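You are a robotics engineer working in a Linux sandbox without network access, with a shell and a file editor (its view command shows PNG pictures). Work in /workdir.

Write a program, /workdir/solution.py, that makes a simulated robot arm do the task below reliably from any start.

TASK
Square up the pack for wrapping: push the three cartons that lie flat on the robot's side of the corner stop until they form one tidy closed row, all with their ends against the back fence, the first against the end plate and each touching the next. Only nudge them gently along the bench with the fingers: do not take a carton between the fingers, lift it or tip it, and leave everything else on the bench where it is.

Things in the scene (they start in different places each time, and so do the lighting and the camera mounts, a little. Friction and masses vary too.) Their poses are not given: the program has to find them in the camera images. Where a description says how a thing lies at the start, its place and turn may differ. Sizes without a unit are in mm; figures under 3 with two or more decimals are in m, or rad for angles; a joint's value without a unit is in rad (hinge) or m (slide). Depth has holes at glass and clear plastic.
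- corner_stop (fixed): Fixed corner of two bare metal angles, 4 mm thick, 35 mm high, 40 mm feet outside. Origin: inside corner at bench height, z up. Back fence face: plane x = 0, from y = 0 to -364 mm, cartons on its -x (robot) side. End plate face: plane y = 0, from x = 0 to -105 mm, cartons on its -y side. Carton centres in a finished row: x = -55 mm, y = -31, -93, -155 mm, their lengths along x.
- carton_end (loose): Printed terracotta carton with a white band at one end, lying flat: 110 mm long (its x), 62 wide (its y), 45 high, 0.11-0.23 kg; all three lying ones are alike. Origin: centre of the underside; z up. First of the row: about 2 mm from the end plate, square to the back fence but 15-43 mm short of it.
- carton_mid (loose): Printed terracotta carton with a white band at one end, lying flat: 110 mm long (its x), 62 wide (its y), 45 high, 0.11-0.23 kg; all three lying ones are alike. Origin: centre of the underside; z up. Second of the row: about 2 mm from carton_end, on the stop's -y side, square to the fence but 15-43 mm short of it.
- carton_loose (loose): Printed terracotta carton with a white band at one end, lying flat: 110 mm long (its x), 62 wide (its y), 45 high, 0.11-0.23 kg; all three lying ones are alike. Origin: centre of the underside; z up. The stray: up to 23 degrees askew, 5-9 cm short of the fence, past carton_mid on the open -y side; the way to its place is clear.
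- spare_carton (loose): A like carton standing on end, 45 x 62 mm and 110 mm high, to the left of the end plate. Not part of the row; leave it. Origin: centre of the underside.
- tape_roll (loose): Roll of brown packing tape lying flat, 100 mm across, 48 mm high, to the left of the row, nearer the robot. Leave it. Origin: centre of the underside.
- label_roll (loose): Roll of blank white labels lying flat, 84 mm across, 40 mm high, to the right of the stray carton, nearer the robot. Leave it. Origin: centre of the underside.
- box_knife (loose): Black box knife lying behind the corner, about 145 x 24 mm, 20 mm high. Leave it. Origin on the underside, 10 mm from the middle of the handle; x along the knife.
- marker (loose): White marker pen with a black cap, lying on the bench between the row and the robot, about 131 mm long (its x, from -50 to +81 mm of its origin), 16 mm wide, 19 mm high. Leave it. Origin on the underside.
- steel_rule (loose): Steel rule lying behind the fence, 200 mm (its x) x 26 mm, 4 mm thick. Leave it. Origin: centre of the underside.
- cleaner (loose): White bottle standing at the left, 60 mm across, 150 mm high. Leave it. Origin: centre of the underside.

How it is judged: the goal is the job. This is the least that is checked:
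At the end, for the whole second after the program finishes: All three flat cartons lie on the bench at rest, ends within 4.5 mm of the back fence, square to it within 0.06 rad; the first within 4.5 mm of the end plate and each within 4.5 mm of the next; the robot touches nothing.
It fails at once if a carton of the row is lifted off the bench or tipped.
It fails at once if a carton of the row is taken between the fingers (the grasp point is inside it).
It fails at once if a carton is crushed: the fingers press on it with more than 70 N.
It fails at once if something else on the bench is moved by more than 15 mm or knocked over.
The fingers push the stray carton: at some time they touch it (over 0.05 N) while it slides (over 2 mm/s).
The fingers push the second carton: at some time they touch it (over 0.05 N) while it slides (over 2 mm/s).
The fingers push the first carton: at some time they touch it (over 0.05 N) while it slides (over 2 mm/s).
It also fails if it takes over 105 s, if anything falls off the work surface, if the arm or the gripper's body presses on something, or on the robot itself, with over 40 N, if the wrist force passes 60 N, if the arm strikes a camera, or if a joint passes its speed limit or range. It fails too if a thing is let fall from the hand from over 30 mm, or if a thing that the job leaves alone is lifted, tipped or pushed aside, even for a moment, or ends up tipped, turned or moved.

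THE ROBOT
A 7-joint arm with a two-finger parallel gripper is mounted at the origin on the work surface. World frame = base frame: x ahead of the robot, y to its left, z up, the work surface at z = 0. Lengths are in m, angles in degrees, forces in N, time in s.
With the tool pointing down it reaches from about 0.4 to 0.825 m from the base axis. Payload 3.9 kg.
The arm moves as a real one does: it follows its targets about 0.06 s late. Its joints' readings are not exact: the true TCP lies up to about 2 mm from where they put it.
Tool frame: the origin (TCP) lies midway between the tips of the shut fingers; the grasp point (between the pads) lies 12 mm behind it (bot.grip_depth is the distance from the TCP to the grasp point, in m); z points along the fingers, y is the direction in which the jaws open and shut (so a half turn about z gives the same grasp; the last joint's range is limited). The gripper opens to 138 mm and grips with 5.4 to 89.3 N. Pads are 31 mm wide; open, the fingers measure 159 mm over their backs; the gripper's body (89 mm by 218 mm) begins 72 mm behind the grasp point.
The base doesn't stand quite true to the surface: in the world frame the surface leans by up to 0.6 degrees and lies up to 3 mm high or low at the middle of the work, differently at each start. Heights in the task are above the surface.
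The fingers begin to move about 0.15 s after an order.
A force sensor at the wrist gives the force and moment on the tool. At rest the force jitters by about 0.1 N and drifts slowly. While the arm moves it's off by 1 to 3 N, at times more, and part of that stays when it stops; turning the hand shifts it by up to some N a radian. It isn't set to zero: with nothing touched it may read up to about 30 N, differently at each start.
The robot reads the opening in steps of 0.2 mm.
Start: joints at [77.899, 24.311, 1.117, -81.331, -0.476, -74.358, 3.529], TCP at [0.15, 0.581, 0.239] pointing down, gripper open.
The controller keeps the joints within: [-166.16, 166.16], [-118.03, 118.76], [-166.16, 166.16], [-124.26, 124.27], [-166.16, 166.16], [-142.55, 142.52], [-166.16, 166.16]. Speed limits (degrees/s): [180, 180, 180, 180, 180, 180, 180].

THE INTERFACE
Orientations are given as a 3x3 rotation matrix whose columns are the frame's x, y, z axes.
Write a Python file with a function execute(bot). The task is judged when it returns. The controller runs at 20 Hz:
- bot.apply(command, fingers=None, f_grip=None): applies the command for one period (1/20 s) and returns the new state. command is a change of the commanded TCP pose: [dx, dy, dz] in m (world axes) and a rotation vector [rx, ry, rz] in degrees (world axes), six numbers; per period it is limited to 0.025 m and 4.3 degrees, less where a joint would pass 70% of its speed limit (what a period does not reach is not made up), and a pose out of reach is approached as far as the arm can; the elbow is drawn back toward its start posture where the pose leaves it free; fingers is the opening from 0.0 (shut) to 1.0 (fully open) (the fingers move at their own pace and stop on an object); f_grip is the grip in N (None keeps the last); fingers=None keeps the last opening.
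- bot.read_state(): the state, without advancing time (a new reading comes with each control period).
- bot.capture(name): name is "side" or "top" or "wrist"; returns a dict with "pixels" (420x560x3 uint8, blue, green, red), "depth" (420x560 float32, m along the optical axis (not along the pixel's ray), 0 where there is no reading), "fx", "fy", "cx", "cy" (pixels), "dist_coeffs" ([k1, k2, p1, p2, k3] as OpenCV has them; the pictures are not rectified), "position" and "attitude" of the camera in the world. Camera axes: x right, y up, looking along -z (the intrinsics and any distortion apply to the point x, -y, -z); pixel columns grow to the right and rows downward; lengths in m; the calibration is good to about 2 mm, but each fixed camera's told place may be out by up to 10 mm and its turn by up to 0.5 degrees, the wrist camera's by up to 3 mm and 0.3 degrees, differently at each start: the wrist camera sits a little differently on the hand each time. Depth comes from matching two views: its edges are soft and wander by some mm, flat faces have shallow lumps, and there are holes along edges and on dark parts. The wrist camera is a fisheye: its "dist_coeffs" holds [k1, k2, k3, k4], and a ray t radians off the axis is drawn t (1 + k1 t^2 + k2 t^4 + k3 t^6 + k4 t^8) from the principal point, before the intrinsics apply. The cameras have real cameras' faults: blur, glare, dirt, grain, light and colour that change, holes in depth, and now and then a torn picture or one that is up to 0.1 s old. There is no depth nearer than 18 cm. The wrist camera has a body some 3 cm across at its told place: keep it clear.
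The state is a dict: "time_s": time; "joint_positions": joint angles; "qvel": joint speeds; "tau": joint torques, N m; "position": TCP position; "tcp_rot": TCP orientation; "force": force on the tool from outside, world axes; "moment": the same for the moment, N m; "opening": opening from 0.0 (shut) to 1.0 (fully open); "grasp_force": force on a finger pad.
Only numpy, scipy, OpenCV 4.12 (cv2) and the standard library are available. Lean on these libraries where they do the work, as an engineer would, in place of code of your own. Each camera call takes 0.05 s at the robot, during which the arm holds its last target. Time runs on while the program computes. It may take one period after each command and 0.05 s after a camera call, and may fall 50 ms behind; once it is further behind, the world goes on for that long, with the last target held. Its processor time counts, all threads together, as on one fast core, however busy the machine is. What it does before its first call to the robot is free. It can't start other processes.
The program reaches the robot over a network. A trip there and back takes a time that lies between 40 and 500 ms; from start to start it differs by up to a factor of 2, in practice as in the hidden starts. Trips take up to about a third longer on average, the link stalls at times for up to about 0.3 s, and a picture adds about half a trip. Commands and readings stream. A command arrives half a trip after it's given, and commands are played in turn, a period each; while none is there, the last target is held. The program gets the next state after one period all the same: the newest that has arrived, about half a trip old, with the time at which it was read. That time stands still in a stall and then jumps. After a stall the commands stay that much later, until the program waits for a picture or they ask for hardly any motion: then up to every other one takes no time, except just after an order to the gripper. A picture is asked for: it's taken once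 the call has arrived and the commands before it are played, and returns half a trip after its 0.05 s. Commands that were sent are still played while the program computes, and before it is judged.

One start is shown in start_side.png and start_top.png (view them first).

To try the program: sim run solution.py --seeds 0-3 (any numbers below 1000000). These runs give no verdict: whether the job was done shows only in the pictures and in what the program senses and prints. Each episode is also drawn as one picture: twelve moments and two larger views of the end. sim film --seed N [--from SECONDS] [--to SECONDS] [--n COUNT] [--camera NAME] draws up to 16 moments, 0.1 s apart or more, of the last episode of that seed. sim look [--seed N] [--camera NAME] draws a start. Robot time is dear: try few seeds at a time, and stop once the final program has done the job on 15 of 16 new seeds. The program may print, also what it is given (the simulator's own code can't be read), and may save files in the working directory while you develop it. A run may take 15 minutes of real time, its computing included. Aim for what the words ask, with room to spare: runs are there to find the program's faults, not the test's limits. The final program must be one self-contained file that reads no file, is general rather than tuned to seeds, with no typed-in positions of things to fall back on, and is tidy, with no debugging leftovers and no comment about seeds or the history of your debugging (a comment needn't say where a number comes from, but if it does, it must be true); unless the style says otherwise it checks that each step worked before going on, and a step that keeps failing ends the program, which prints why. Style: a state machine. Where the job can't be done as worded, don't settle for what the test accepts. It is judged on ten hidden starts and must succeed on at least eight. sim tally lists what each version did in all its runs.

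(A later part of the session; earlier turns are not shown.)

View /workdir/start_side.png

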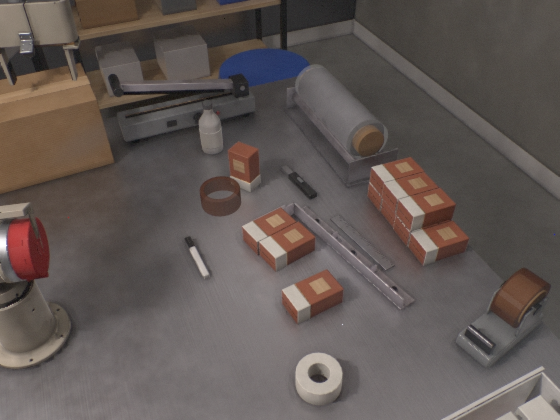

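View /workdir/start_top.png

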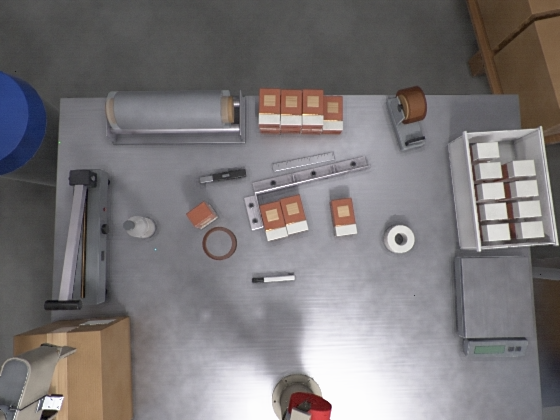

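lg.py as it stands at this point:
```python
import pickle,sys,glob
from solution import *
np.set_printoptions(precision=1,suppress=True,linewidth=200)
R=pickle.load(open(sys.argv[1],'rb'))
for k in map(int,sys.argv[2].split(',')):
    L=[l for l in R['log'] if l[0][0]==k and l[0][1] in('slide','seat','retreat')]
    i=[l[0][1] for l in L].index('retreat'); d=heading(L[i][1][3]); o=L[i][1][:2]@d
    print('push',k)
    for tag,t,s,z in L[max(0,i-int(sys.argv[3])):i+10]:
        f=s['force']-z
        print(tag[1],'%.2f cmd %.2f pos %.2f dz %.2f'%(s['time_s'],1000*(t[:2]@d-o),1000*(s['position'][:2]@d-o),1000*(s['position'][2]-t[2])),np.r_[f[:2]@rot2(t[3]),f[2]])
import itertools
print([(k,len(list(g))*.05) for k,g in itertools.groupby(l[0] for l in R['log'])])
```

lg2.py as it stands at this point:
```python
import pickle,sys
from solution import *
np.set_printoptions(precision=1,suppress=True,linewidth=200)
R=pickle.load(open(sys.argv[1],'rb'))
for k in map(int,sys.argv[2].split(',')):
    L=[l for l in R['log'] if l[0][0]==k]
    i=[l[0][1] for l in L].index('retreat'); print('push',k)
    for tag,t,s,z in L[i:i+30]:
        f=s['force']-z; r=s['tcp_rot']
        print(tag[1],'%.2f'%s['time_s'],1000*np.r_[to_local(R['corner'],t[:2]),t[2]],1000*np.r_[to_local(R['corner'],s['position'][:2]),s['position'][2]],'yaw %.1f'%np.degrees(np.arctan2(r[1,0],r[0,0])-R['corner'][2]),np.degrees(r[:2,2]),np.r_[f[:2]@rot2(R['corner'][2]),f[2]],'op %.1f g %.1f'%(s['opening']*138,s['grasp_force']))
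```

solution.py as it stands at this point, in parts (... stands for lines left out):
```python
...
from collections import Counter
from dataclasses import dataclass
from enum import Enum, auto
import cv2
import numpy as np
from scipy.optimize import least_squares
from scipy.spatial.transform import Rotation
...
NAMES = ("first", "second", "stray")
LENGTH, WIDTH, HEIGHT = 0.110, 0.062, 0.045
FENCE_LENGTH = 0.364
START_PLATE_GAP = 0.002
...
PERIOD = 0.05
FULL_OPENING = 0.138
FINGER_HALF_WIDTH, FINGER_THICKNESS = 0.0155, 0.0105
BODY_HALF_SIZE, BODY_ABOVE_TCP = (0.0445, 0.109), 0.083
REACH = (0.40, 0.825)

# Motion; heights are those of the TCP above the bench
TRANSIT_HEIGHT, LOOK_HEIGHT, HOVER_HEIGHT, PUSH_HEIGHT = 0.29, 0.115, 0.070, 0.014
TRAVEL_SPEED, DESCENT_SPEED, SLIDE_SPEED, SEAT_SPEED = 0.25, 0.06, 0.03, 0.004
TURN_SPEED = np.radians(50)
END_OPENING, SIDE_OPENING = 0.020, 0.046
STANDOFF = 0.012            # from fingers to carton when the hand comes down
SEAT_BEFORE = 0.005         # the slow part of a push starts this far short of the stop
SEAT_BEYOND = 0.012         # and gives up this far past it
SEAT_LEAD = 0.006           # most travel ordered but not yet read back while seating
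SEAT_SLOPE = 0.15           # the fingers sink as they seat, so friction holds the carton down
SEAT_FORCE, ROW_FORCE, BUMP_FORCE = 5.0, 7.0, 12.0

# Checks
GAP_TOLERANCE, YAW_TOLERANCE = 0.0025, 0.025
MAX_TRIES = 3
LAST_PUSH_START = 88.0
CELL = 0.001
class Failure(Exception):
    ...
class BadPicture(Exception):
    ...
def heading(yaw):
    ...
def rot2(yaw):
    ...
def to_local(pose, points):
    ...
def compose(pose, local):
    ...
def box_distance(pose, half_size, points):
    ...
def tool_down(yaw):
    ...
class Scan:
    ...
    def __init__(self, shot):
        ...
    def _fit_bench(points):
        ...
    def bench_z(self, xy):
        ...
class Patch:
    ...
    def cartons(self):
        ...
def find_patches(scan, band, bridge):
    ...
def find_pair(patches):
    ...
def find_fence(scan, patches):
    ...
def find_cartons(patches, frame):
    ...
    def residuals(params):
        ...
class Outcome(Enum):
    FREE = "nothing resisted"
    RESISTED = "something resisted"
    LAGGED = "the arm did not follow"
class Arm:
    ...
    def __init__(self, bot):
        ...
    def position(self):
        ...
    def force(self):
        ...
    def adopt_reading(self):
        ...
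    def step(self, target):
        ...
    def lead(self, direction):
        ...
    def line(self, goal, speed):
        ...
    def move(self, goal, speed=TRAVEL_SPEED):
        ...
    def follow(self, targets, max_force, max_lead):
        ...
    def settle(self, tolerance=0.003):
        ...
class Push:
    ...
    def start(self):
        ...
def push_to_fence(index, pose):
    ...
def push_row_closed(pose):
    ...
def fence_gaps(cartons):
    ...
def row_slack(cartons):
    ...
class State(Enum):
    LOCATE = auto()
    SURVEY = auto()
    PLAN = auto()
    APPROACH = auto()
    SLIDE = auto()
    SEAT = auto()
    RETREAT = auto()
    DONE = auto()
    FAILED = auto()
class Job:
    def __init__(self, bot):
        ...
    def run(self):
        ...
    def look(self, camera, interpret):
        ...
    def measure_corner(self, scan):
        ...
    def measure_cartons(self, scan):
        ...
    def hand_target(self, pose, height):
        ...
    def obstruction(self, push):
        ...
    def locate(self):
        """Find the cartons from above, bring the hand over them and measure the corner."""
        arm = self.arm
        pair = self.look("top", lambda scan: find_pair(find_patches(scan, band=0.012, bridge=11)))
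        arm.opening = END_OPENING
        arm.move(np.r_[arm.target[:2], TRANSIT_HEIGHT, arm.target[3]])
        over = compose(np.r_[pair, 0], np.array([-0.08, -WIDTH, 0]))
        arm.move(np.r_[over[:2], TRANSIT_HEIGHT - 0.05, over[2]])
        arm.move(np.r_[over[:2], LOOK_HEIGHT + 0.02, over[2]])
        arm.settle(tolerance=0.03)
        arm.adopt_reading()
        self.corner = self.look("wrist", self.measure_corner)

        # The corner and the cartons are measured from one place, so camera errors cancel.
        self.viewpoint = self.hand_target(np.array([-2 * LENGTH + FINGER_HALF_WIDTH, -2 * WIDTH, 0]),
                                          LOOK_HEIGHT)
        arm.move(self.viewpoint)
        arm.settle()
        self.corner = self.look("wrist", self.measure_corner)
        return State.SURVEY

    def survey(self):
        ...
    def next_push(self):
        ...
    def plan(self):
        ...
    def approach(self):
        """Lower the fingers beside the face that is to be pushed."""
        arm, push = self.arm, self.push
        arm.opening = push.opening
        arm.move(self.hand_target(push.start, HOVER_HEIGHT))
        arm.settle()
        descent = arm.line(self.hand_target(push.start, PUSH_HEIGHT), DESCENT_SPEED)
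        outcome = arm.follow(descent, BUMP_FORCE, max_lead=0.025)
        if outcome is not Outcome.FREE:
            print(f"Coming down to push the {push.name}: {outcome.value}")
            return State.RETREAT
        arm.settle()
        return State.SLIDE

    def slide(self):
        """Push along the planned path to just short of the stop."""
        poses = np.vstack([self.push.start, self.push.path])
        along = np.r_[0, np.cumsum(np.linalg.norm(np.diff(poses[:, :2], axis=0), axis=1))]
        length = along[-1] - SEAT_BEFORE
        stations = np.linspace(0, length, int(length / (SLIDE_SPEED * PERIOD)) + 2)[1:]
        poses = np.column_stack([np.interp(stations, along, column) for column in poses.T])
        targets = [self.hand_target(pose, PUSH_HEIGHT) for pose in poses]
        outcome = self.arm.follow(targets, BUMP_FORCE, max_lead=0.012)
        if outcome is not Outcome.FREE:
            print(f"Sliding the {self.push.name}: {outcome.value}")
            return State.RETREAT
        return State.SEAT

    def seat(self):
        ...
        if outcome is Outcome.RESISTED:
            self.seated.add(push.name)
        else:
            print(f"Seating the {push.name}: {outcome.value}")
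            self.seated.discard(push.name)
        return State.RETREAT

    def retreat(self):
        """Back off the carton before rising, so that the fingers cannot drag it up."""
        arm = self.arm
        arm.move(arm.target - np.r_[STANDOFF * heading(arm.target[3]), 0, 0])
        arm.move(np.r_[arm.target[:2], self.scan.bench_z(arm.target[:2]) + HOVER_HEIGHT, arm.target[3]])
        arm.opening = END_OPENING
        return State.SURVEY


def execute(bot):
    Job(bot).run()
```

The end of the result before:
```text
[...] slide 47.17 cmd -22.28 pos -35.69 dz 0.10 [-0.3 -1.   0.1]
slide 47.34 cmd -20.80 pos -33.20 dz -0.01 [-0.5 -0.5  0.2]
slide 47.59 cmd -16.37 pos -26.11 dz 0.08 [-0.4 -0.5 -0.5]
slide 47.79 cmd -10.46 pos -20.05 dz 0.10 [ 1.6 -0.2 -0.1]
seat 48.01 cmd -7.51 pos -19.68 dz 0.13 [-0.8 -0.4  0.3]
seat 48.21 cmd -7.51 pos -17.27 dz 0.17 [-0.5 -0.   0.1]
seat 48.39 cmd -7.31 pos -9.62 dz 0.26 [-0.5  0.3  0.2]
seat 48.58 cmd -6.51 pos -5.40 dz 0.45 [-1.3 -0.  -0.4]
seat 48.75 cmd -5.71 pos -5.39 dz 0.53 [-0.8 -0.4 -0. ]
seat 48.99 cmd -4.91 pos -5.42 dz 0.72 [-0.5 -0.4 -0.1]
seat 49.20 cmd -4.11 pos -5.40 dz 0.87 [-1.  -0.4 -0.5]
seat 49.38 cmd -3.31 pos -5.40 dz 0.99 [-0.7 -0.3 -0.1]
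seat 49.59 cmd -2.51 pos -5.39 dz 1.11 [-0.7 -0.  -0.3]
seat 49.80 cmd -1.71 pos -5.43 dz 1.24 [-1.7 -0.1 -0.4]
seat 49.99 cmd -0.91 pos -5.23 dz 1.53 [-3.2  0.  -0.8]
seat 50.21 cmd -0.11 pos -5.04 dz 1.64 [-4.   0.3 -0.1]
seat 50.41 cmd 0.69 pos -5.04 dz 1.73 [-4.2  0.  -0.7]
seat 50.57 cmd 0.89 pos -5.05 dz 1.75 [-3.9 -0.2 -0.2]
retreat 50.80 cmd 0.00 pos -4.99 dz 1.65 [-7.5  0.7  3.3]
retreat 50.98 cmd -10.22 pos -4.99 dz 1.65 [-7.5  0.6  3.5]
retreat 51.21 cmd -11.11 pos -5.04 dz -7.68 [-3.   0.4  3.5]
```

```bash
cd /workdir; python3 - <<'E'
s=open('solution.py').read()
def rep(a,b):
    global s
    assert s.count(a)==1,a
    s=s.replace(a,b)
rep("0.25, 0.06, 0.03, 0.004","0.25, 0.06, 0.025, 0.004")
rep("TURN_SPEED = np.radians(50)\n","TURN_SPEED = np.radians(50)\nSLIDE_RAMP = 0.5            # time in which a slide speeds up or slows down\n")
rep("STANDOFF = 0.012            # from fingers to carton when the hand comes down","STANDOFF = 0.016            # from fingers to carton while the hand comes down or rises")
rep("SEAT_LEAD = 0.006","SEAT_LEAD = 0.008")
rep("SEAT_BEYOND = 0.012","SEAT_BEYOND = 0.014")
rep("5.0, 7.0, 12.0","4.5, 6.0, 10.0")
rep("""        stations = np.linspace(0, length, int(length / (SLIDE_SPEED * PERIOD)) + 2)[1:]
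""","""        pace = np.convolve(np.ones(int(length / (SLIDE_SPEED * PERIOD)) + 1),
                           np.ones(round(SLIDE_RAMP / PERIOD)))
        stations = length * np.cumsum(pace) / pace.sum()
""")
rep("max_lead=0.012","max_lead=0.016")
a=s.index('    def retreat');b=s.index('        arm.opening = END_OPENING\n        return State.SURVEY')
s=s[:a]+'''    def retreat(self):
        """Back off the carton, then rise.

        After a press the arm keeps leaning forward for a moment. It must be at rest
        and clear before it rises, or the fingers would drag the carton up.
        """
        arm = self.arm
        forward = np.r_[heading(arm.target[3]), 0]
        back = STANDOFF + max(arm.lead(forward), 0)
        arm.move(arm.target - back * np.r_[forward, 0])
        arm.settle()
        hover = self.scan.bench_z(arm.target[:2]) + HOVER_HEIGHT
        arm.move(np.r_[arm.target[:2], hover, arm.target[3]], VERTICAL_SPEED)
'''+s[b:]
s=s.replace("DESCENT_SPEED","VERTICAL_SPEED")
open('solution.py','w').write(s)
w=open('wrap.txt').read()
w=w.replace("            if n=='retreat':","""            if n=='survey' and cnt[0]:
                L=[l for l in r.log if l[0][0]==cnt[0]]
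                S=[l for l in L if l[0][1]=='seat']
                if S:
                    z0=S[0][3]; e=compose(j.corner,j.push.path[-1]); b=compose(j.corner,j.push.path[0])
                    P=[l for l in L if l[0][1]!='approach']; zb=j.scan.bench_z(e[:2])
                    X=np.array([to_local(e,l[2]['position'][:2])[0] for l in P]); Z=np.array([l[2]['position'][2]-zb for l in P]); F=np.array([l[2]['force']-z0 for l in P])
                    lo=Z<.018; stop=X[lo].max()
                    A=np.array([to_local(b,l[2]['position'][:2]) for l in L if l[0][1]=='approach' and l[2]['position'][2]-zb<.05])
                    print('      %s peakF %.1f upDrag %.1f stop %.1f | clear down %.1f up %.1f zmin %.1f'%(j.push.name,np.linalg.norm(F[lo],axis=1).max(),-F[lo&(X>stop-.001),2].min(),1000*stop,-1000*A[:,0].max(),1000*(stop-X[~lo&(Z<.05)].max()),1000*Z.min()))
            if 0:""")
open('wrap.txt','w').write(w)
E
cat solution.py wrap.txt > dev.py; sim run dev.py --seeds 4; sim run dev.py --seeds 0-1
```

```text
seed 4: ran (63.54 s, 0.06 s of it while the program computed)
  peaks (forces smoothed over 0.04 s; joint_speed as a share of its limit): {'wrist_N': 10.85, 'joint_speed': 0.45}
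  printed:
    corner [ 0.6623  0.151  -0.0254]
    t=8.9 gaps [23.7 16.3 74. ] y [ -32.5  -97.1 -214.6] yaw [-0.004  0.004 -0.103]
    t=20.1 gaps [-1.6 16.3 74.2] y [ -32.7  -97.1 -214.8] yaw [-0.009 -0.017 -0.114]
          first carton to the fence peakF 12.0 upDrag 0.2 stop 2.3 | clear down 12.9 up 15.6 zmin 10.3
    t=30.5 gaps [-1.1 -1.  74.4] y [ -32.1  -97.1 -214.8] yaw [ 0.006  0.014 -0.109]
          second carton to the fence peakF 10.3 upDrag 2.1 stop 1.5 | clear down 14.2 up 15.7 zmin 10.6
    t=43.5 gaps [-1.4 -1.2  0.5] y [ -32.6  -97.2 -217.3] yaw [ 0.004  0.011 -0.003]
          stray carton to the fence peakF 11.7 upDrag 2.3 stop 0.0 | clear down 15.8 up 15.7 zmin 10.8
    t=61.6 gaps [-1.2 -0.7  0.6] y [ -31.3  -93.3 -155.4] yaw [ 0.001  0.008 -0.01 ]
          row to the end plate peakF 9.2 upDrag 1.1 stop -1.3 | clear down 16.0 up 16.3 zmin 10.6
    Row closed: fence gaps [-1.2 -0.7  0.6] mm, slack along the row 0.4 mm, skew [ 0.001  0.008 -0.01 ] rad
    data/run_1799215631557.pkl
seed 4 drawn, picture: /workdir/pics/film_7_4.png
1 run
seed 0: ran (36.99 s)
  peaks (forces smoothed over 0.04 s; joint_speed as a share of its limit): {'wrist_N': 10.82, 'joint_speed': 0.21}
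  printed:
    corner [ 0.6224  0.0923 -0.0518]
    t=8.6 gaps [19.6 27.1 59.8] y [ -33.1  -96.9 -278.7] yaw [ 0.004 -0.002 -0.257]
    t=19.1 gaps [19.4 -0.  59.8] y [ -33.8  -97.1 -278.6] yaw [ 0.003  0.012 -0.26 ]
          second carton to the fence peakF 10.2 upDrag -0.2 stop 2.1 | clear down 13.4 up 15.9 zmin 10.9
    t=30.1 gaps [-0.2 -0.4 59.5] y [ -32.9  -97.5 -278.5] yaw [ 0.001  0.01  -0.264]
          first carton to the fence peakF 11.2 upDrag 2.4 stop 2.4 | clear down 14.1 up 16.1 zmin 10.7
    Failed in APPROACH: the arm or the fingers did not come to rest where they were sent
    data/run_1799215659207.pkl
seed 1: ran (77.08 s)
  peaks (forces smoothed over 0.04 s; joint_speed as a share of its limit): {'wrist_N': 12.0, 'joint_speed': 0.43}
  printed:
    corner [0.6225 0.205  0.2275]
    t=8.4 gaps [33.6 27.3 78.8] y [ -33.3  -97.9 -218.3] yaw [ 0.013  0.001 -0.039]
    t=20.4 gaps [-0.  27.5 79.6] y [ -32.1  -97.2 -218.2] yaw [-0.01  -0.014 -0.034]
          first carton to the fence peakF 10.8 upDrag 1.1 stop 1.4 | clear down 13.7 up 16.4 zmin 10.7
    t=31.1 gaps [-0.3  0.2 79.4] y [ -32.   -98.3 -218.2] yaw [-0.017 -0.001 -0.034]
          second carton to the fence peakF 11.5 upDrag 0.0 stop 1.1 | clear down 13.1 up 16.1 zmin 10.7
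    t=44.4 gaps [0.2 0.4 0.2] y [ -31.8  -98.3 -218.7] yaw [-0.023 -0.001 -0.002]
          stray carton to the fence peakF 12.1 upDrag -0.2 stop 0.5 | clear down 15.9 up 16.7 zmin 10.5
    t=62.2 gaps [0.1 0.1 0.1] y [ -31.2  -93.8 -156.4] yaw [-0.015 -0.031 -0.01 ]
          row to the end plate peakF 10.2 upDrag 1.1 stop -4.6 | clear down 15.7 up 15.7 zmin 10.4
    t=75.2 gaps [-0.2  0.  -0.3] y [ -31.1  -93.7 -156.4] yaw [-0.008 -0.015 -0.013]
          row to the end plate peakF 10.3 upDrag 3.1 stop -4.7 | clear down 15.6 up 16.8 zmin 12.4
    Row closed: fence gaps [-0.2  0.  -0.3] mm, slack along the row 1.4 mm, skew [-0.008 -0.015 -0.013] rad
    data/run_1799215686651.pkl
seed 0 drawn, picture: /workdir/pics/film_9_0.png
seed 1 drawn, picture: /workdir/pics/film_9_1.png
2 run
```

```bash
cd /workdir; python3 - <<'E'
import pickle
from solution import *
np.set_printoptions(precision=1,suppress=True,linewidth=200)
R=pickle.load(open('data/run_1799215659207.pkl','rb'))
for tag,t,s,z in R['log'][-130::4]:
    print(tag,'%.2f'%s['time_s'],t[:3]*1000,(s['position']-t[:3])*1000,s['joint_positions'],s['qvel'],s['force']-z,'%.1f'%(s['opening']*138))
E
python3 lg.py data/run_1799215631557.pkl 3 22 | cut -c1-80;python3 lg2.py data/run_1799215631557.pkl 3 | sed -n 8,18p; python3 lg2.py data/run_1799215686651.pkl 5 | head -24
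```

View /workdir/pics/film_9_0.png

```text
(2, 'survey') 28.42 [463.5  43.1  85.1] [ 18.3  22.7 -13.6] [  15.5   23.5   -5.  -110.6    2.8  -46.    12. ] [ 0.1 -3.  -0.1  2.1 -0.6 -5.3  0.4] [-0.5  0.1  0.9] 20.0
(2, 'survey') 28.78 [440.9  14.9  99.2] [ 41.   48.6 -22.3] [  15.3   22.9   -5.1 -110.4    2.7  -46.5   11.8] [-0.4 -0.8  0.3  0.1  0.2 -0.5 -2.6] [-0.2 -0.1  0.3] 20.0
(2, 'survey') 28.96 [420.6 -10.5 112. ] [ 49.6  60.2 -28.9] [  14.4   21.3   -5.5 -111.9    2.7  -46.7   10.2] [ -8.9 -14.3  -5.  -12.4   0.2  -3.1 -12.6] [0.5 0.5 0.2] 20.0
(2, 'survey') 29.15 [411.7 -21.6 117.5] [ 36.2  43.8 -21.4] [  12.4   18.2   -6.6 -114.3    2.7  -47.5    7.3] [-11.1 -17.1  -6.1 -12.2  -0.   -5.2 -16.9] [ 0.6 -0.4  0.2] 20.0
(2, 'survey') 29.38 [411.7 -21.6 117.5] [10.3 12.6 -6. ] [  10.    14.6   -8.  -116.7    2.7  -48.9    3.5] [ -9.3 -12.   -5.4  -7.    0.   -6.6 -13.5] [-0.3 -0.6  0.5] 20.0
(2, 'survey') 29.55 [411.7 -21.6 117.5] [-1.1 -2.8 -0.1] [   8.6   13.3   -8.6 -117.4    2.7  -49.7    2. ] [-4.4 -2.9 -5.  -0.9 -0.7  0.4 -3.7] [-0.5  0.  -0.1] 20.0
(2, 'survey') 29.76 [411.7 -21.6 117.5] [-0.2 -0.3  0.5] [   9.    13.2   -8.7 -117.5    2.6  -49.5    1.8] [ 5.5  0.3  0.3  0.1  0.4  1.7 -0.9] [ 0.  -0.3  1.5] 20.0
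(2, 'survey') 29.97 [411.7 -21.6 117.5] [1.  0.1 0.4] [   9.1   13.2   -8.7 -117.5    2.6  -49.3    1.8] [-0.8 -0.2  0.1  0.2  0.3 -0.7  0.4] [-0.1 -0.1  0.4] 20.0
(3, 'approach') 30.65 [411.7 -25.6 116. ] [1.2 4.5 1.7] [   9.1   13.2   -8.7 -117.5    2.6  -49.3    1.8] [-0.  -0.   0.   0.  -0.   0.1  0. ] [0.3 0.1 0.1] 20.0
(3, 'approach') 30.81 [411.6 -52.6 106.5] [ 1.2 31.4 11.3] [   9.1   13.2   -8.7 -117.5    2.6  -49.3    1.7] [-0.1  0.   0.   0.   0.1  0.  -0.5] [-0.1  0.   0.3] 20.0
(3, 'approach') 31.05 [411.5 -92.5  92.4] [ 1.  48.4 17.2] [   6.8   14.3   -9.8 -117.6    3.2  -48.2    0.5] [-18.    9.2  -8.5  -0.4   5.2   7.5  -8.3] [-0.2  0.9 -0.1] 20.0
(3, 'approach') 31.19 [ 411.4 -130.5   79. ] [ 0.  58.7 20.5] [   4.    15.8  -11.1 -117.6    4.   -46.9   -0.9] [-21.9  11.9  -8.6  -0.1   6.7   9.3 -10.8] [ 0.3 -0.1  0.4] 20.0
(3, 'approach') 31.43 [ 411.4 -152.    71.4] [-7.2 32.4  8.3] [  -1.5   18.9  -12.8 -117.3    5.8  -45.1   -3.5] [-21.5  12.1  -5.5   4.    6.7   6.6  -9. ] [-0.7 -1.8  0.3] 20.0
(3, 'approach') 31.65 [ 411.4 -153.1   71.1] [-4.3  1.4  0. ] [  -5.1   20.9  -13.6 -116.2    6.9  -43.9   -4.8] [-7.   5.5 -0.8  4.1  3.8  2.3 -3.6] [ 0.1 -1.4 -0.1] 20.0
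(3, 'approach') 31.82 [ 411.4 -153.1   71.1] [-1.7 -1.1 -0.6] [  -5.3   21.1  -13.7 -115.9    7.1  -43.8   -5. ] [ 1.4 -0.   0.1  0.8  0.3 -0.   0. ] [ 0.2 -1.3  0.3] 20.0
(3, 'approach') 32.02 [ 411.4 -153.1   71.1] [-0.   0.8 -0.2] [  -5.    21.1  -13.7 -115.8    7.1  -43.8   -5. ] [ 1.5 -0.  -0.   0.2  0.1 -0.1 -0. ] [-0.1 -1.1  0.3] 20.0
(3, 'approach') 32.25 [ 411.4 -153.1   71.1] [ 1.2  3.1 -0.1] [  -4.7   21.1  -13.7 -115.8    7.1  -43.8   -5. ] [ 0.2  0.   0.2  0.2  0.7 -0.1  0.9] [ 0.3 -0.4 -0.2] 20.0
(3, 'approach') 32.45 [ 411.4 -153.1   71.1] [ 1.2  3.  -0. ] [  -4.7   21.1  -13.7 -115.8    7.1  -43.8   -5. ] [-0.   0.   0.1  0.1  0.2 -0.1  0.2] [-0.  -1.1 -0.1] 20.0
(3, 'approach') 32.65 [ 411.4 -153.1   71.1] [ 1.1  3.  -0. ] [  -4.7   21.1  -13.7 -115.8    7.1  -43.8   -5. ] [ 0.   0.1  0.   0.1  0.  -0.   0.1] [-0.1 -1.3  0.1] 20.0
(3, 'approach') 32.83 [ 411.4 -153.1   71.1] [ 1.2  3.  -0. ] [  -4.7   21.1  -13.7 -115.8    7.1  -43.8   -5. ] [-0.  -0.1 -0.  -0.  -0.  -0.  -0. ] [-0.1 -1.1  0.2] 20.0
(3, 'approach') 33.03 [ 411.4 -153.1   71.1] [ 1.2  3.  -0. ] [  -4.7   21.1  -13.7 -115.8    7.1  -43.8   -5. ] [ 0.1 -0.   0.  -0.   0.1  0.   0. ] [-0.3 -1.3  0.1] 20.0
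(3, 'approach') 33.24 [ 411.4 -153.1   71.1] [ 1.2  3.  -0. ] [  -4.7   21.1  -13.7 -115.8    7.1  -43.8   -5. ] [-0.   0.   0.  -0.1  0.  -0.  -0. ] [ 0.1 -1.1  0. ] 20.0
(3, 'approach') 33.44 [ 411.4 -153.1   71.1] [ 1.2  3.  -0. ] [  -4.7   21.1  -13.7 -115.8    7.1  -43.8   -5. ] [-0.  -0.   0.   0.1 -0.  -0.   0. ] [-0.  -1.   0.3] 20.0
(3, 'approach') 33.63 [ 411.4 -153.1   71.1] [ 1.2  3.  -0. ] [  -4.7   21.2  -13.7 -115.8    7.1  -43.8   -5. ] [ 0.  0.  0. -0.  0.  0.  0.] [-0.2 -1.  -0. ] 20.0
(3, 'approach') 33.83 [ 411.4 -153.1   71.1] [ 1.2  3.  -0. ] [  -4.7   21.1  -13.7 -115.8    7.1  -43.8   -5. ] [ 0. -0.  0. -0. -0.  0.  0.] [ 0.  -1.1 -0. ] 20.0
(3, 'approach') 34.03 [ 411.4 -153.1   71.1] [ 1.2  3.  -0. ] [  -4.7   21.1  -13.7 -115.8    7.1  -43.8   -5. ] [-0.  -0.   0.  -0.  -0.1  0.  -0. ] [-0.4 -1.1  0.1] 20.0
(3, 'approach') 34.23 [ 411.4 -153.1   71.1] [ 1.2  3.  -0. ] [  -4.7   21.1  -13.7 -115.8    7.1  -43.8   -5. ] [-0.  -0.  -0.   0.  -0.  -0.1  0. ] [-0.  -1.2  0.1] 20.0
(3, 'approach') 34.39 [ 411.4 -153.1   71.1] [ 1.2  3.  -0.1] [  -4.7   21.2  -13.7 -115.8    7.1  -43.8   -5. ] [ 0.  -0.   0.   0.1 -0.   0.  -0. ] [-0.2 -1.1  0.2] 20.0
(3, 'approach') 34.62 [ 411.4 -153.1   71.1] [ 1.2  3.  -0. ] [  -4.7   21.1  -13.7 -115.8    7.1  -43.8   -5. ] [-0.  0.  0.  0. -0. -0. -0.] [-0.2 -1.1  0. ] 20.0
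(3, 'approach') 34.83 [ 411.4 -153.1   71.1] [ 1.2  3.  -0. ] [  -4.7   21.2  -13.7 -115.8    7.1  -43.8   -5. ] [ 0.  0.  0.  0.  0. -0. -0.] [-0.1 -1.1  0. ] 20.0
(3, 'approach') 35.03 [ 411.4 -153.1   71.1] [ 1.2  3.  -0. ] [  -4.7   21.1  -13.7 -115.8    7.1  -43.8   -5. ] [-0.  -0.   0.   0.  -0.  -0.1 -0. ] [-0.2 -1.1  0. ] 20.0
(3, 'approach') 35.25 [ 411.4 -153.1   71.1] [ 1.2  3.  -0. ] [  -4.7   21.2  -13.7 -115.8    7.1  -43.8   -5. ] [-0. -0.  0. -0.  0.  0.  0.] [-0.2 -1.1  0.4] 20.0
(3, 'approach') 35.43 [ 411.4 -153.1   71.1] [ 1.2  3.  -0. ] [  -4.7   21.1  -13.7 -115.8    7.1  -43.8   -5. ] [ 0.1 -0.   0.  -0.  -0.  -0.  -0. ] [ 0.1 -1.1  0.2] 20.0
push 3
seat 39.02 cmd -3.16 pos -4.62 dz 0.22 [-0.9 -0.2  0.5]
seat 39.07 cmd -2.96 pos -4.42 dz 0.21 [-1.2 -0.1  0.6]
seat 39.12 cmd -2.76 pos -4.22 dz 0.21 [-0.9 -0.1  0.9]
seat 39.17 cmd -2.56 pos -4.02 dz 0.21 [-0.8 -0.2  0.8]
seat 39.22 cmd -2.36 pos -3.82 dz 0.21 [-1.1 -0.2  0.7]
seat 39.27 cmd -2.16 pos -3.62 dz 0.21 [-1.   0.1  0.8]
seat 39.27 cmd -1.96 pos -3.62 dz 0.24 [-1.   0.1  0.8]
seat 39.31 cmd -1.76 pos -3.45 dz 0.24 [-0.9 -0.1  0.7]
seat 39.36 cmd -1.56 pos -3.25 dz 0.24 [-1.  -0.2  0.8]
seat 39.46 cmd -1.36 pos -2.84 dz 0.22 [-1.  -0.3  0.8]
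seat 39.49 cmd -1.16 pos -2.72 dz 0.22 [-1.  -0.1  0.7]
seat 39.54 cmd -0.96 pos -2.52 dz 0.22 [-1.1 -0.1  0.9]
seat 39.58 cmd -0.76 pos -2.39 dz 0.23 [-0.8 -0.2  0.5]
seat 39.58 cmd -0.56 pos -2.35 dz 0.26 [-0.9  0.1  0.6]
seat 39.63 cmd -0.36 pos -2.14 dz 0.26 [-0.7 -0.1  0.7]
seat 39.77 cmd -0.16 pos -1.75 dz 0.22 [-1.2  0.1  1.2]
seat 39.81 cmd 0.04 pos -1.74 dz 0.21 [-1.7 -0.   1.5]
seat 39.86 cmd 0.24 pos -1.74 dz 0.19 [-2.   0.1  2. ]
seat 39.89 cmd 0.44 pos -1.74 dz 0.20 [-2.4  0.2  2.1]
seat 39.94 cmd 0.64 pos -1.74 dz 0.20 [-2.8  0.2  2.9]
seat 39.98 cmd 0.84 pos -1.73 dz 0.22 [-3.   0.5  3.4]
seat 40.02 cmd 1.04 pos -1.73 dz 0.22 [-4.   0.2  4. ]
retreat 40.07 cmd 0.00 pos -1.73 dz 0.19 [-4.6  0.4  4.5]
retreat 40.17 cmd -2.68 pos -1.73 dz 0.17 [-5.9  0.7  6.4]
retreat 40.18 cmd -6.35 pos -1.74 dz 0.16 [-6.1  0.6  6.8]
retreat 40.19 cmd -10.34 pos -1.74 dz 0.17 [-6.3  0.5  6.8]
retreat 40.19 cmd -14.01 pos -1.74 dz 0.17 [-6.3  0.5  6.8]
retreat 40.32 cmd -16.69 pos -1.75 dz 0.16 [-7.1  0.9  8.4]
retreat 40.37 cmd -17.73 pos -1.75 dz 0.16 [-7.9  0.5  8.7]
retreat 40.44 cmd -17.73 pos -1.76 dz 0.07 [-7.2  0.6  7.5]
retreat 40.49 cmd -17.73 pos -1.75 dz 0.06 [-7.1  0.3  6.6]
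retreat 40.54 cmd -17.73 pos -1.74 dz -0.42 [-3.5  0.   4.2]
[((0, 'locate'), 7.2), ((0, 'survey'), 0.4), ((1, 'approach'), 2.6), ((1, 'slide
retreat 40.37 [-141.5 -217.8   16.3] [-125.5 -217.8   16.5] yaw 0.0 [-0.3  0. ] [-7.9  0.5  8.7] op 20.0 g 3.8
retreat 40.44 [-141.5 -217.8   16.3] [-125.5 -217.8   16.4] yaw 0.0 [-0.3  0. ] [-7.2  0.6  7.5] op 20.0 g 3.5
retreat 40.49 [-141.5 -217.8   16.3] [-125.5 -217.8   16.4] yaw 0.0 [-0.3  0. ] [-7.1  0.3  6.6] op 20.0 g 3.5
retreat 40.54 [-141.5 -217.8   16.3] [-125.5 -217.8   15.9] yaw 0.0 [-0.2  0. ] [-3.5  0.   4.2] op 20.0 g 1.7
retreat 40.62 [-141.5 -217.8   16.3] [-125.6 -218.    14.4] yaw 0.0 [ 0.5 -0.1] [ 2.6 -0.4 -2.3] op 20.0 g 0.0
retreat 40.67 [-141.5 -217.8   16.3] [-129.8 -218.    14.5] yaw 0.1 [ 0.5 -0.1] [ 1.2 -0.3  0. ] op 20.0 g 0.0
retreat 40.72 [-141.5 -217.8   16.3] [-136.1 -217.5   14.4] yaw 0.2 [0. 0.] [ 0.1 -0.6 -0.7] op 20.0 g 0.0
retreat 40.77 [-141.5 -217.8   16.3] [-140.6 -217.1   14.3] yaw 0.1 [-0.3  0.1] [-1.8 -0.1 -0.8] op 20.0 g 0.0
retreat 40.82 [-141.5 -217.8   16.3] [-140.6 -217.1   14.7] yaw 0.1 [-0.2  0. ] [-0.5 -0.3 -0.2] op 20.0 g 0.0
retreat 40.87 [-141.5 -217.8   16.3] [-139.6 -217.3   15.2] yaw 0.1 [0. 0.] [ 0.2 -0.3  0.1] op 20.0 g 0.0
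retreat 40.90 [-141.5 -217.8   16.3] [-139.1 -217.4   15.4] yaw 0.1 [0.1 0. ] [ 0.3 -0.2 -0. ] op 20.0 g 0.0
push 5
retreat 69.95 [ -55.  -200.5   10.6] [ -55.9 -206.3   11.5] yaw 89.8 [ 0.1 -0.4] [-1. -7. -3.] op 45.9 g 3.4
retreat 70.00 [ -55.  -203.1   10.6] [ -55.9 -206.3   11.5] yaw 89.8 [ 0.1 -0.4] [-1.2 -7.3 -3. ] op 45.9 g 3.7
retreat 70.08 [ -55.  -206.7   10.6] [ -55.9 -206.3   11.4] yaw 89.8 [ 0.1 -0.4] [-1.1 -8.1 -2.9] op 45.9 g 4.0
retreat 70.12 [ -55.  -210.9   10.6] [ -55.9 -206.3   11.2] yaw 89.8 [ 0.1 -0.4] [-1.  -8.7 -2.9] op 45.9 g 4.4
retreat 70.19 [ -55.  -215.1   10.6] [ -55.9 -206.3   11.2] yaw 89.8 [ 0.1 -0.4] [-1.3 -9.4 -2.6] op 45.9 g 4.7
retreat 70.23 [ -55.  -218.7   10.6] [ -55.9 -206.3   11.2] yaw 89.8 [ 0.1 -0.4] [-1.1 -9.7 -2.8] op 45.9 g 5.0
retreat 70.26 [ -55.  -221.3   10.6] [ -55.9 -206.2   11.2] yaw 89.8 [ 0.1 -0.4] [-1.2 -9.8 -2.8] op 45.9 g 4.9
retreat 70.31 [ -55.  -222.3   10.6] [ -55.9 -206.3   11.2] yaw 89.8 [ 0.1 -0.4] [-1.  -9.3 -2.8] op 45.9 g 4.8
retreat 70.37 [ -55.  -222.3   10.6] [ -55.8 -206.3   11. ] yaw 89.8 [ 0.2 -0.2] [-0.6 -4.  -2.5] op 45.9 g 2.1
retreat 70.42 [ -55.  -222.3   10.6] [ -55.8 -206.3   10.8] yaw 89.9 [0.2 0. ] [-0.2 -2.5 -2.2] op 45.9 g 1.4
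retreat 70.47 [ -55.  -222.3   10.6] [ -55.7 -206.4   10.6] yaw 90.3 [0.1 0.3] [-0.3 -2.4 -2.8] op 45.9 g 1.4
retreat 70.53 [ -55.  -222.3   10.6] [ -55.5 -206.5   11.2] yaw 90.1 [-0.   0.7] [ 0.3  1.1 -2. ] op 45.9 g 0.3
retreat 70.58 [ -55.  -222.3   10.6] [ -55.6 -209.5   12.9] yaw 90.6 [-0.1  0.6] [-0.7 -2.1  0.1] op 45.9 g 0.0
retreat 70.63 [ -55.  -222.3   10.6] [ -53.  -212.9   13.4] yaw 90.5 [0.3 0.6] [ 0.1 -1.6  0.3] op 45.9 g 0.0
retreat 70.68 [ -55.  -222.3   10.6] [ -51.2 -215.    13.1] yaw 90.4 [0.6 0.6] [ 2.  -1.8 -0.9] op 45.9 g 0.0
retreat 70.73 [ -55.  -222.3   10.6] [ -51.4 -215.    12.8] yaw 90.4 [0.5 0.6] [0.3 0.5 0. ] op 45.9 g 0.0
retreat 70.78 [ -55.  -222.3   10.6] [ -52.3 -215.    12.2] yaw 90.5 [0.3 0.5] [ 0.3  0.5 -0.1] op 45.9 g 0.0
retreat 70.83 [ -55.  -222.3   10.6] [ -53.3 -215.3   11.7] yaw 90.5 [0.1 0.4] [ 0.3  0.5 -0.5] op 45.9 g 0.0
retreat 70.88 [ -55.  -222.3   10.6] [ -54.1 -215.7   11.4] yaw 90.5 [-0.   0.3] [ 0.2  0.3 -0.3] op 45.9 g 0.0
retreat 70.93 [ -55.  -222.3   10.6] [ -54.6 -216.1   11.1] yaw 90.5 [-0.1  0.2] [-0.   0.2 -0.2] op 45.9 g 0.0
retreat 70.98 [ -55.  -222.3   10.6] [ -54.9 -216.6   10.9] yaw 90.5 [-0.2  0.2] [-0.1  0.3 -0.2] op 45.9 g 0.0
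retreat 71.00 [ -55.  -222.3   10.6] [ -55.  -216.8   10.9] yaw 90.4 [-0.2  0.2] [ 0.1  0.1 -0.1] op 45.9 g 0.0
retreat 71.05 [ -55.  -222.3   10.6] [ -55.1 -217.5   10.7] yaw 90.4 [-0.2  0.1] [ 0.   0.2 -0. ] op 45.9 g 0.0
```

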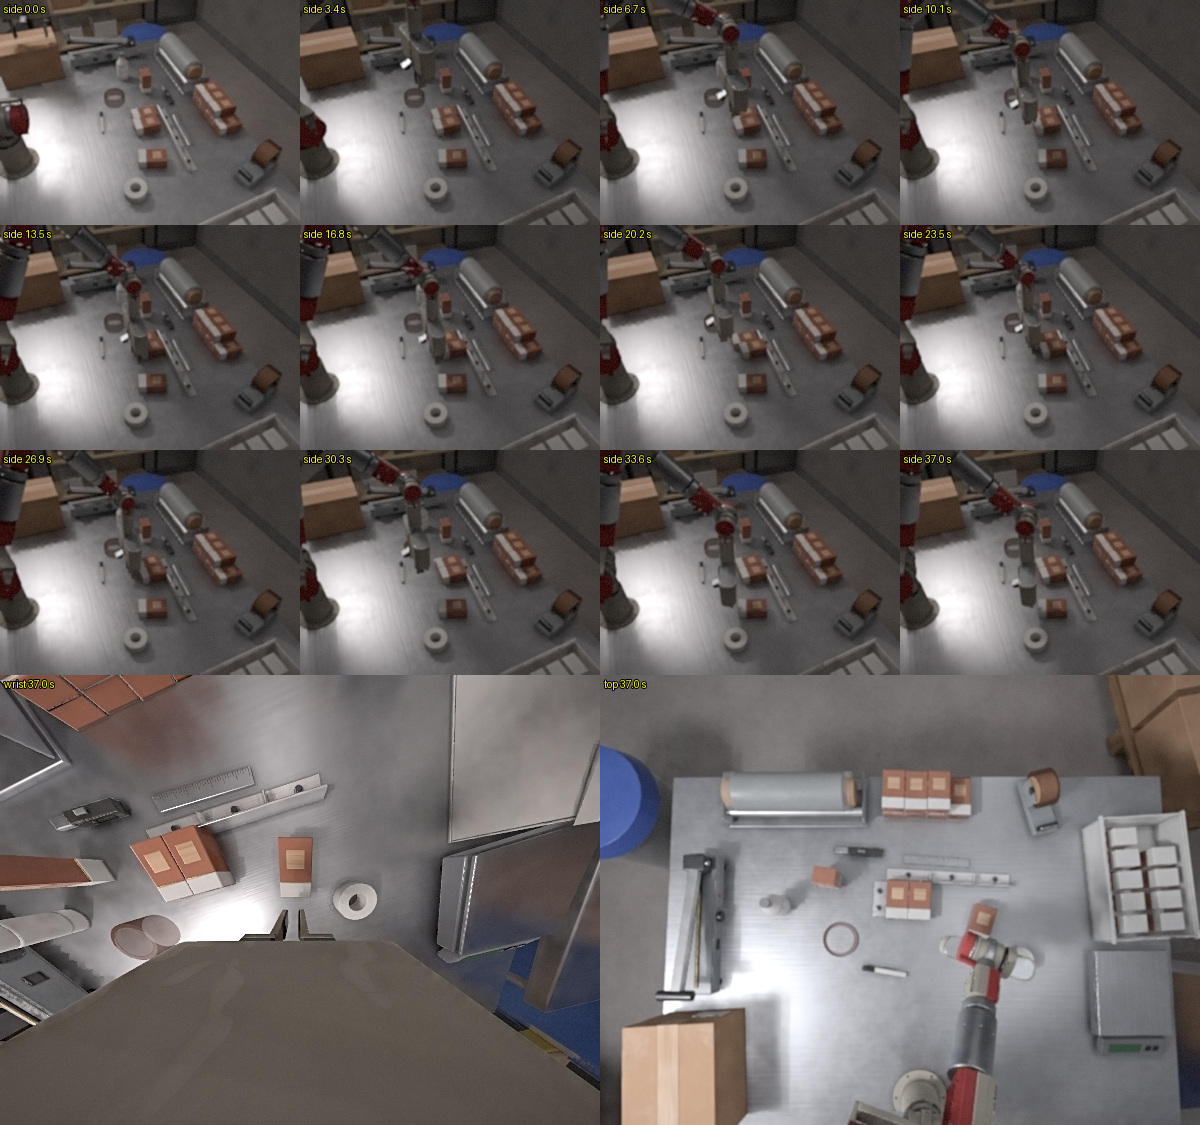

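```bash
cd /workdir; cat > st.py <<'E'
import pickle,glob,sys
from solution import *
np.set_printoptions(precision=1,suppress=True,linewidth=200)
for fn in sorted(glob.glob('data/run*'))[int(sys.argv[1]):]:
    R=pickle.load(open(fn,'rb'));L=R['log']
    E=np.array([np.r_[(a[2]['position']-a[1][:3])*1000,np.degrees(a[2]['tcp_rot'][:2,2])] for a,b in zip(L,L[1:]) if a[3] is not b[3]][1:])
    sc=Scan(R['shots'][0][2]);P=find_patches(sc,.012,11)
    cl=[]
    for i,C,path,op,vp in R.get('plans',[]):
        sc=Scan(R['shots'][i][2]); own=(np.linalg.norm(sc.xy-vp[:2],axis=1)<.06)&(sc.height>HEIGHT)
        m=(sc.height>.011)&~own;p=to_local(R['corner'],sc.xy[m]);h=sc.height[m]
        o=np.all([box_distance(c,(.055,.031),p)>.02 for c in C],0);ps=[compose(path[0],np.array([-STANDOFF,0,0])),*path[::8]]
        cl.append([min(np.sort(box_distance(q,(.0155,op/2+.0105),p[o]))[40] for q in ps),min(np.sort(box_distance(q,BODY_HALF_SIZE,p[h>.093]))[40] for q in ps)])
    print(fn[-10:],'mean',E.mean(0),'max %.1f'%np.linalg.norm(E[:,:3],axis=1).max(),np.array([p.cartons for p in P]),len(R['shots']),'clear',np.min(cl,0)*1000 if cl else '')
E
python3 st.py 0
```

```text
608260.pkl mean [ 0.1 -0.2 -0.1  0.  -0. ] max 2.4 [1.8 0.8] 8 clear 
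Traceback (most recent call last):
  File "/workdir/st.py", line 13, in <module>
    cl.append([min(np.sort(box_distance(q,(.0155,op/2+.0105),p[o]))[40] for q in ps),min(np.sort(box_distance(q,BODY_HALF_SIZE,p[h>.093]))[40] for q in ps)])
                                                                                     ~~~^^^^^^^^^^^^^^^^^^^^^^^^^^^^^^^^^^^^^^^^^^^^^^^^^^^^^^^^^^^^^^^^^^^
  File "/workdir/st.py", line 13, in <genexpr>
    cl.append([min(np.sort(box_distance(q,(.0155,op/2+.0105),p[o]))[40] for q in ps),min(np.sort(box_distance(q,BODY_HALF_SIZE,p[h>.093]))[40] for q in ps)])
                                                                                         ~~~~~~~~~~~~~~~~~~~~~~~~~~~~~~~~~~~~~~~~~~~~~~~~~^^^^
IndexError: index 40 is out of bounds for axis 0 with size 6
```

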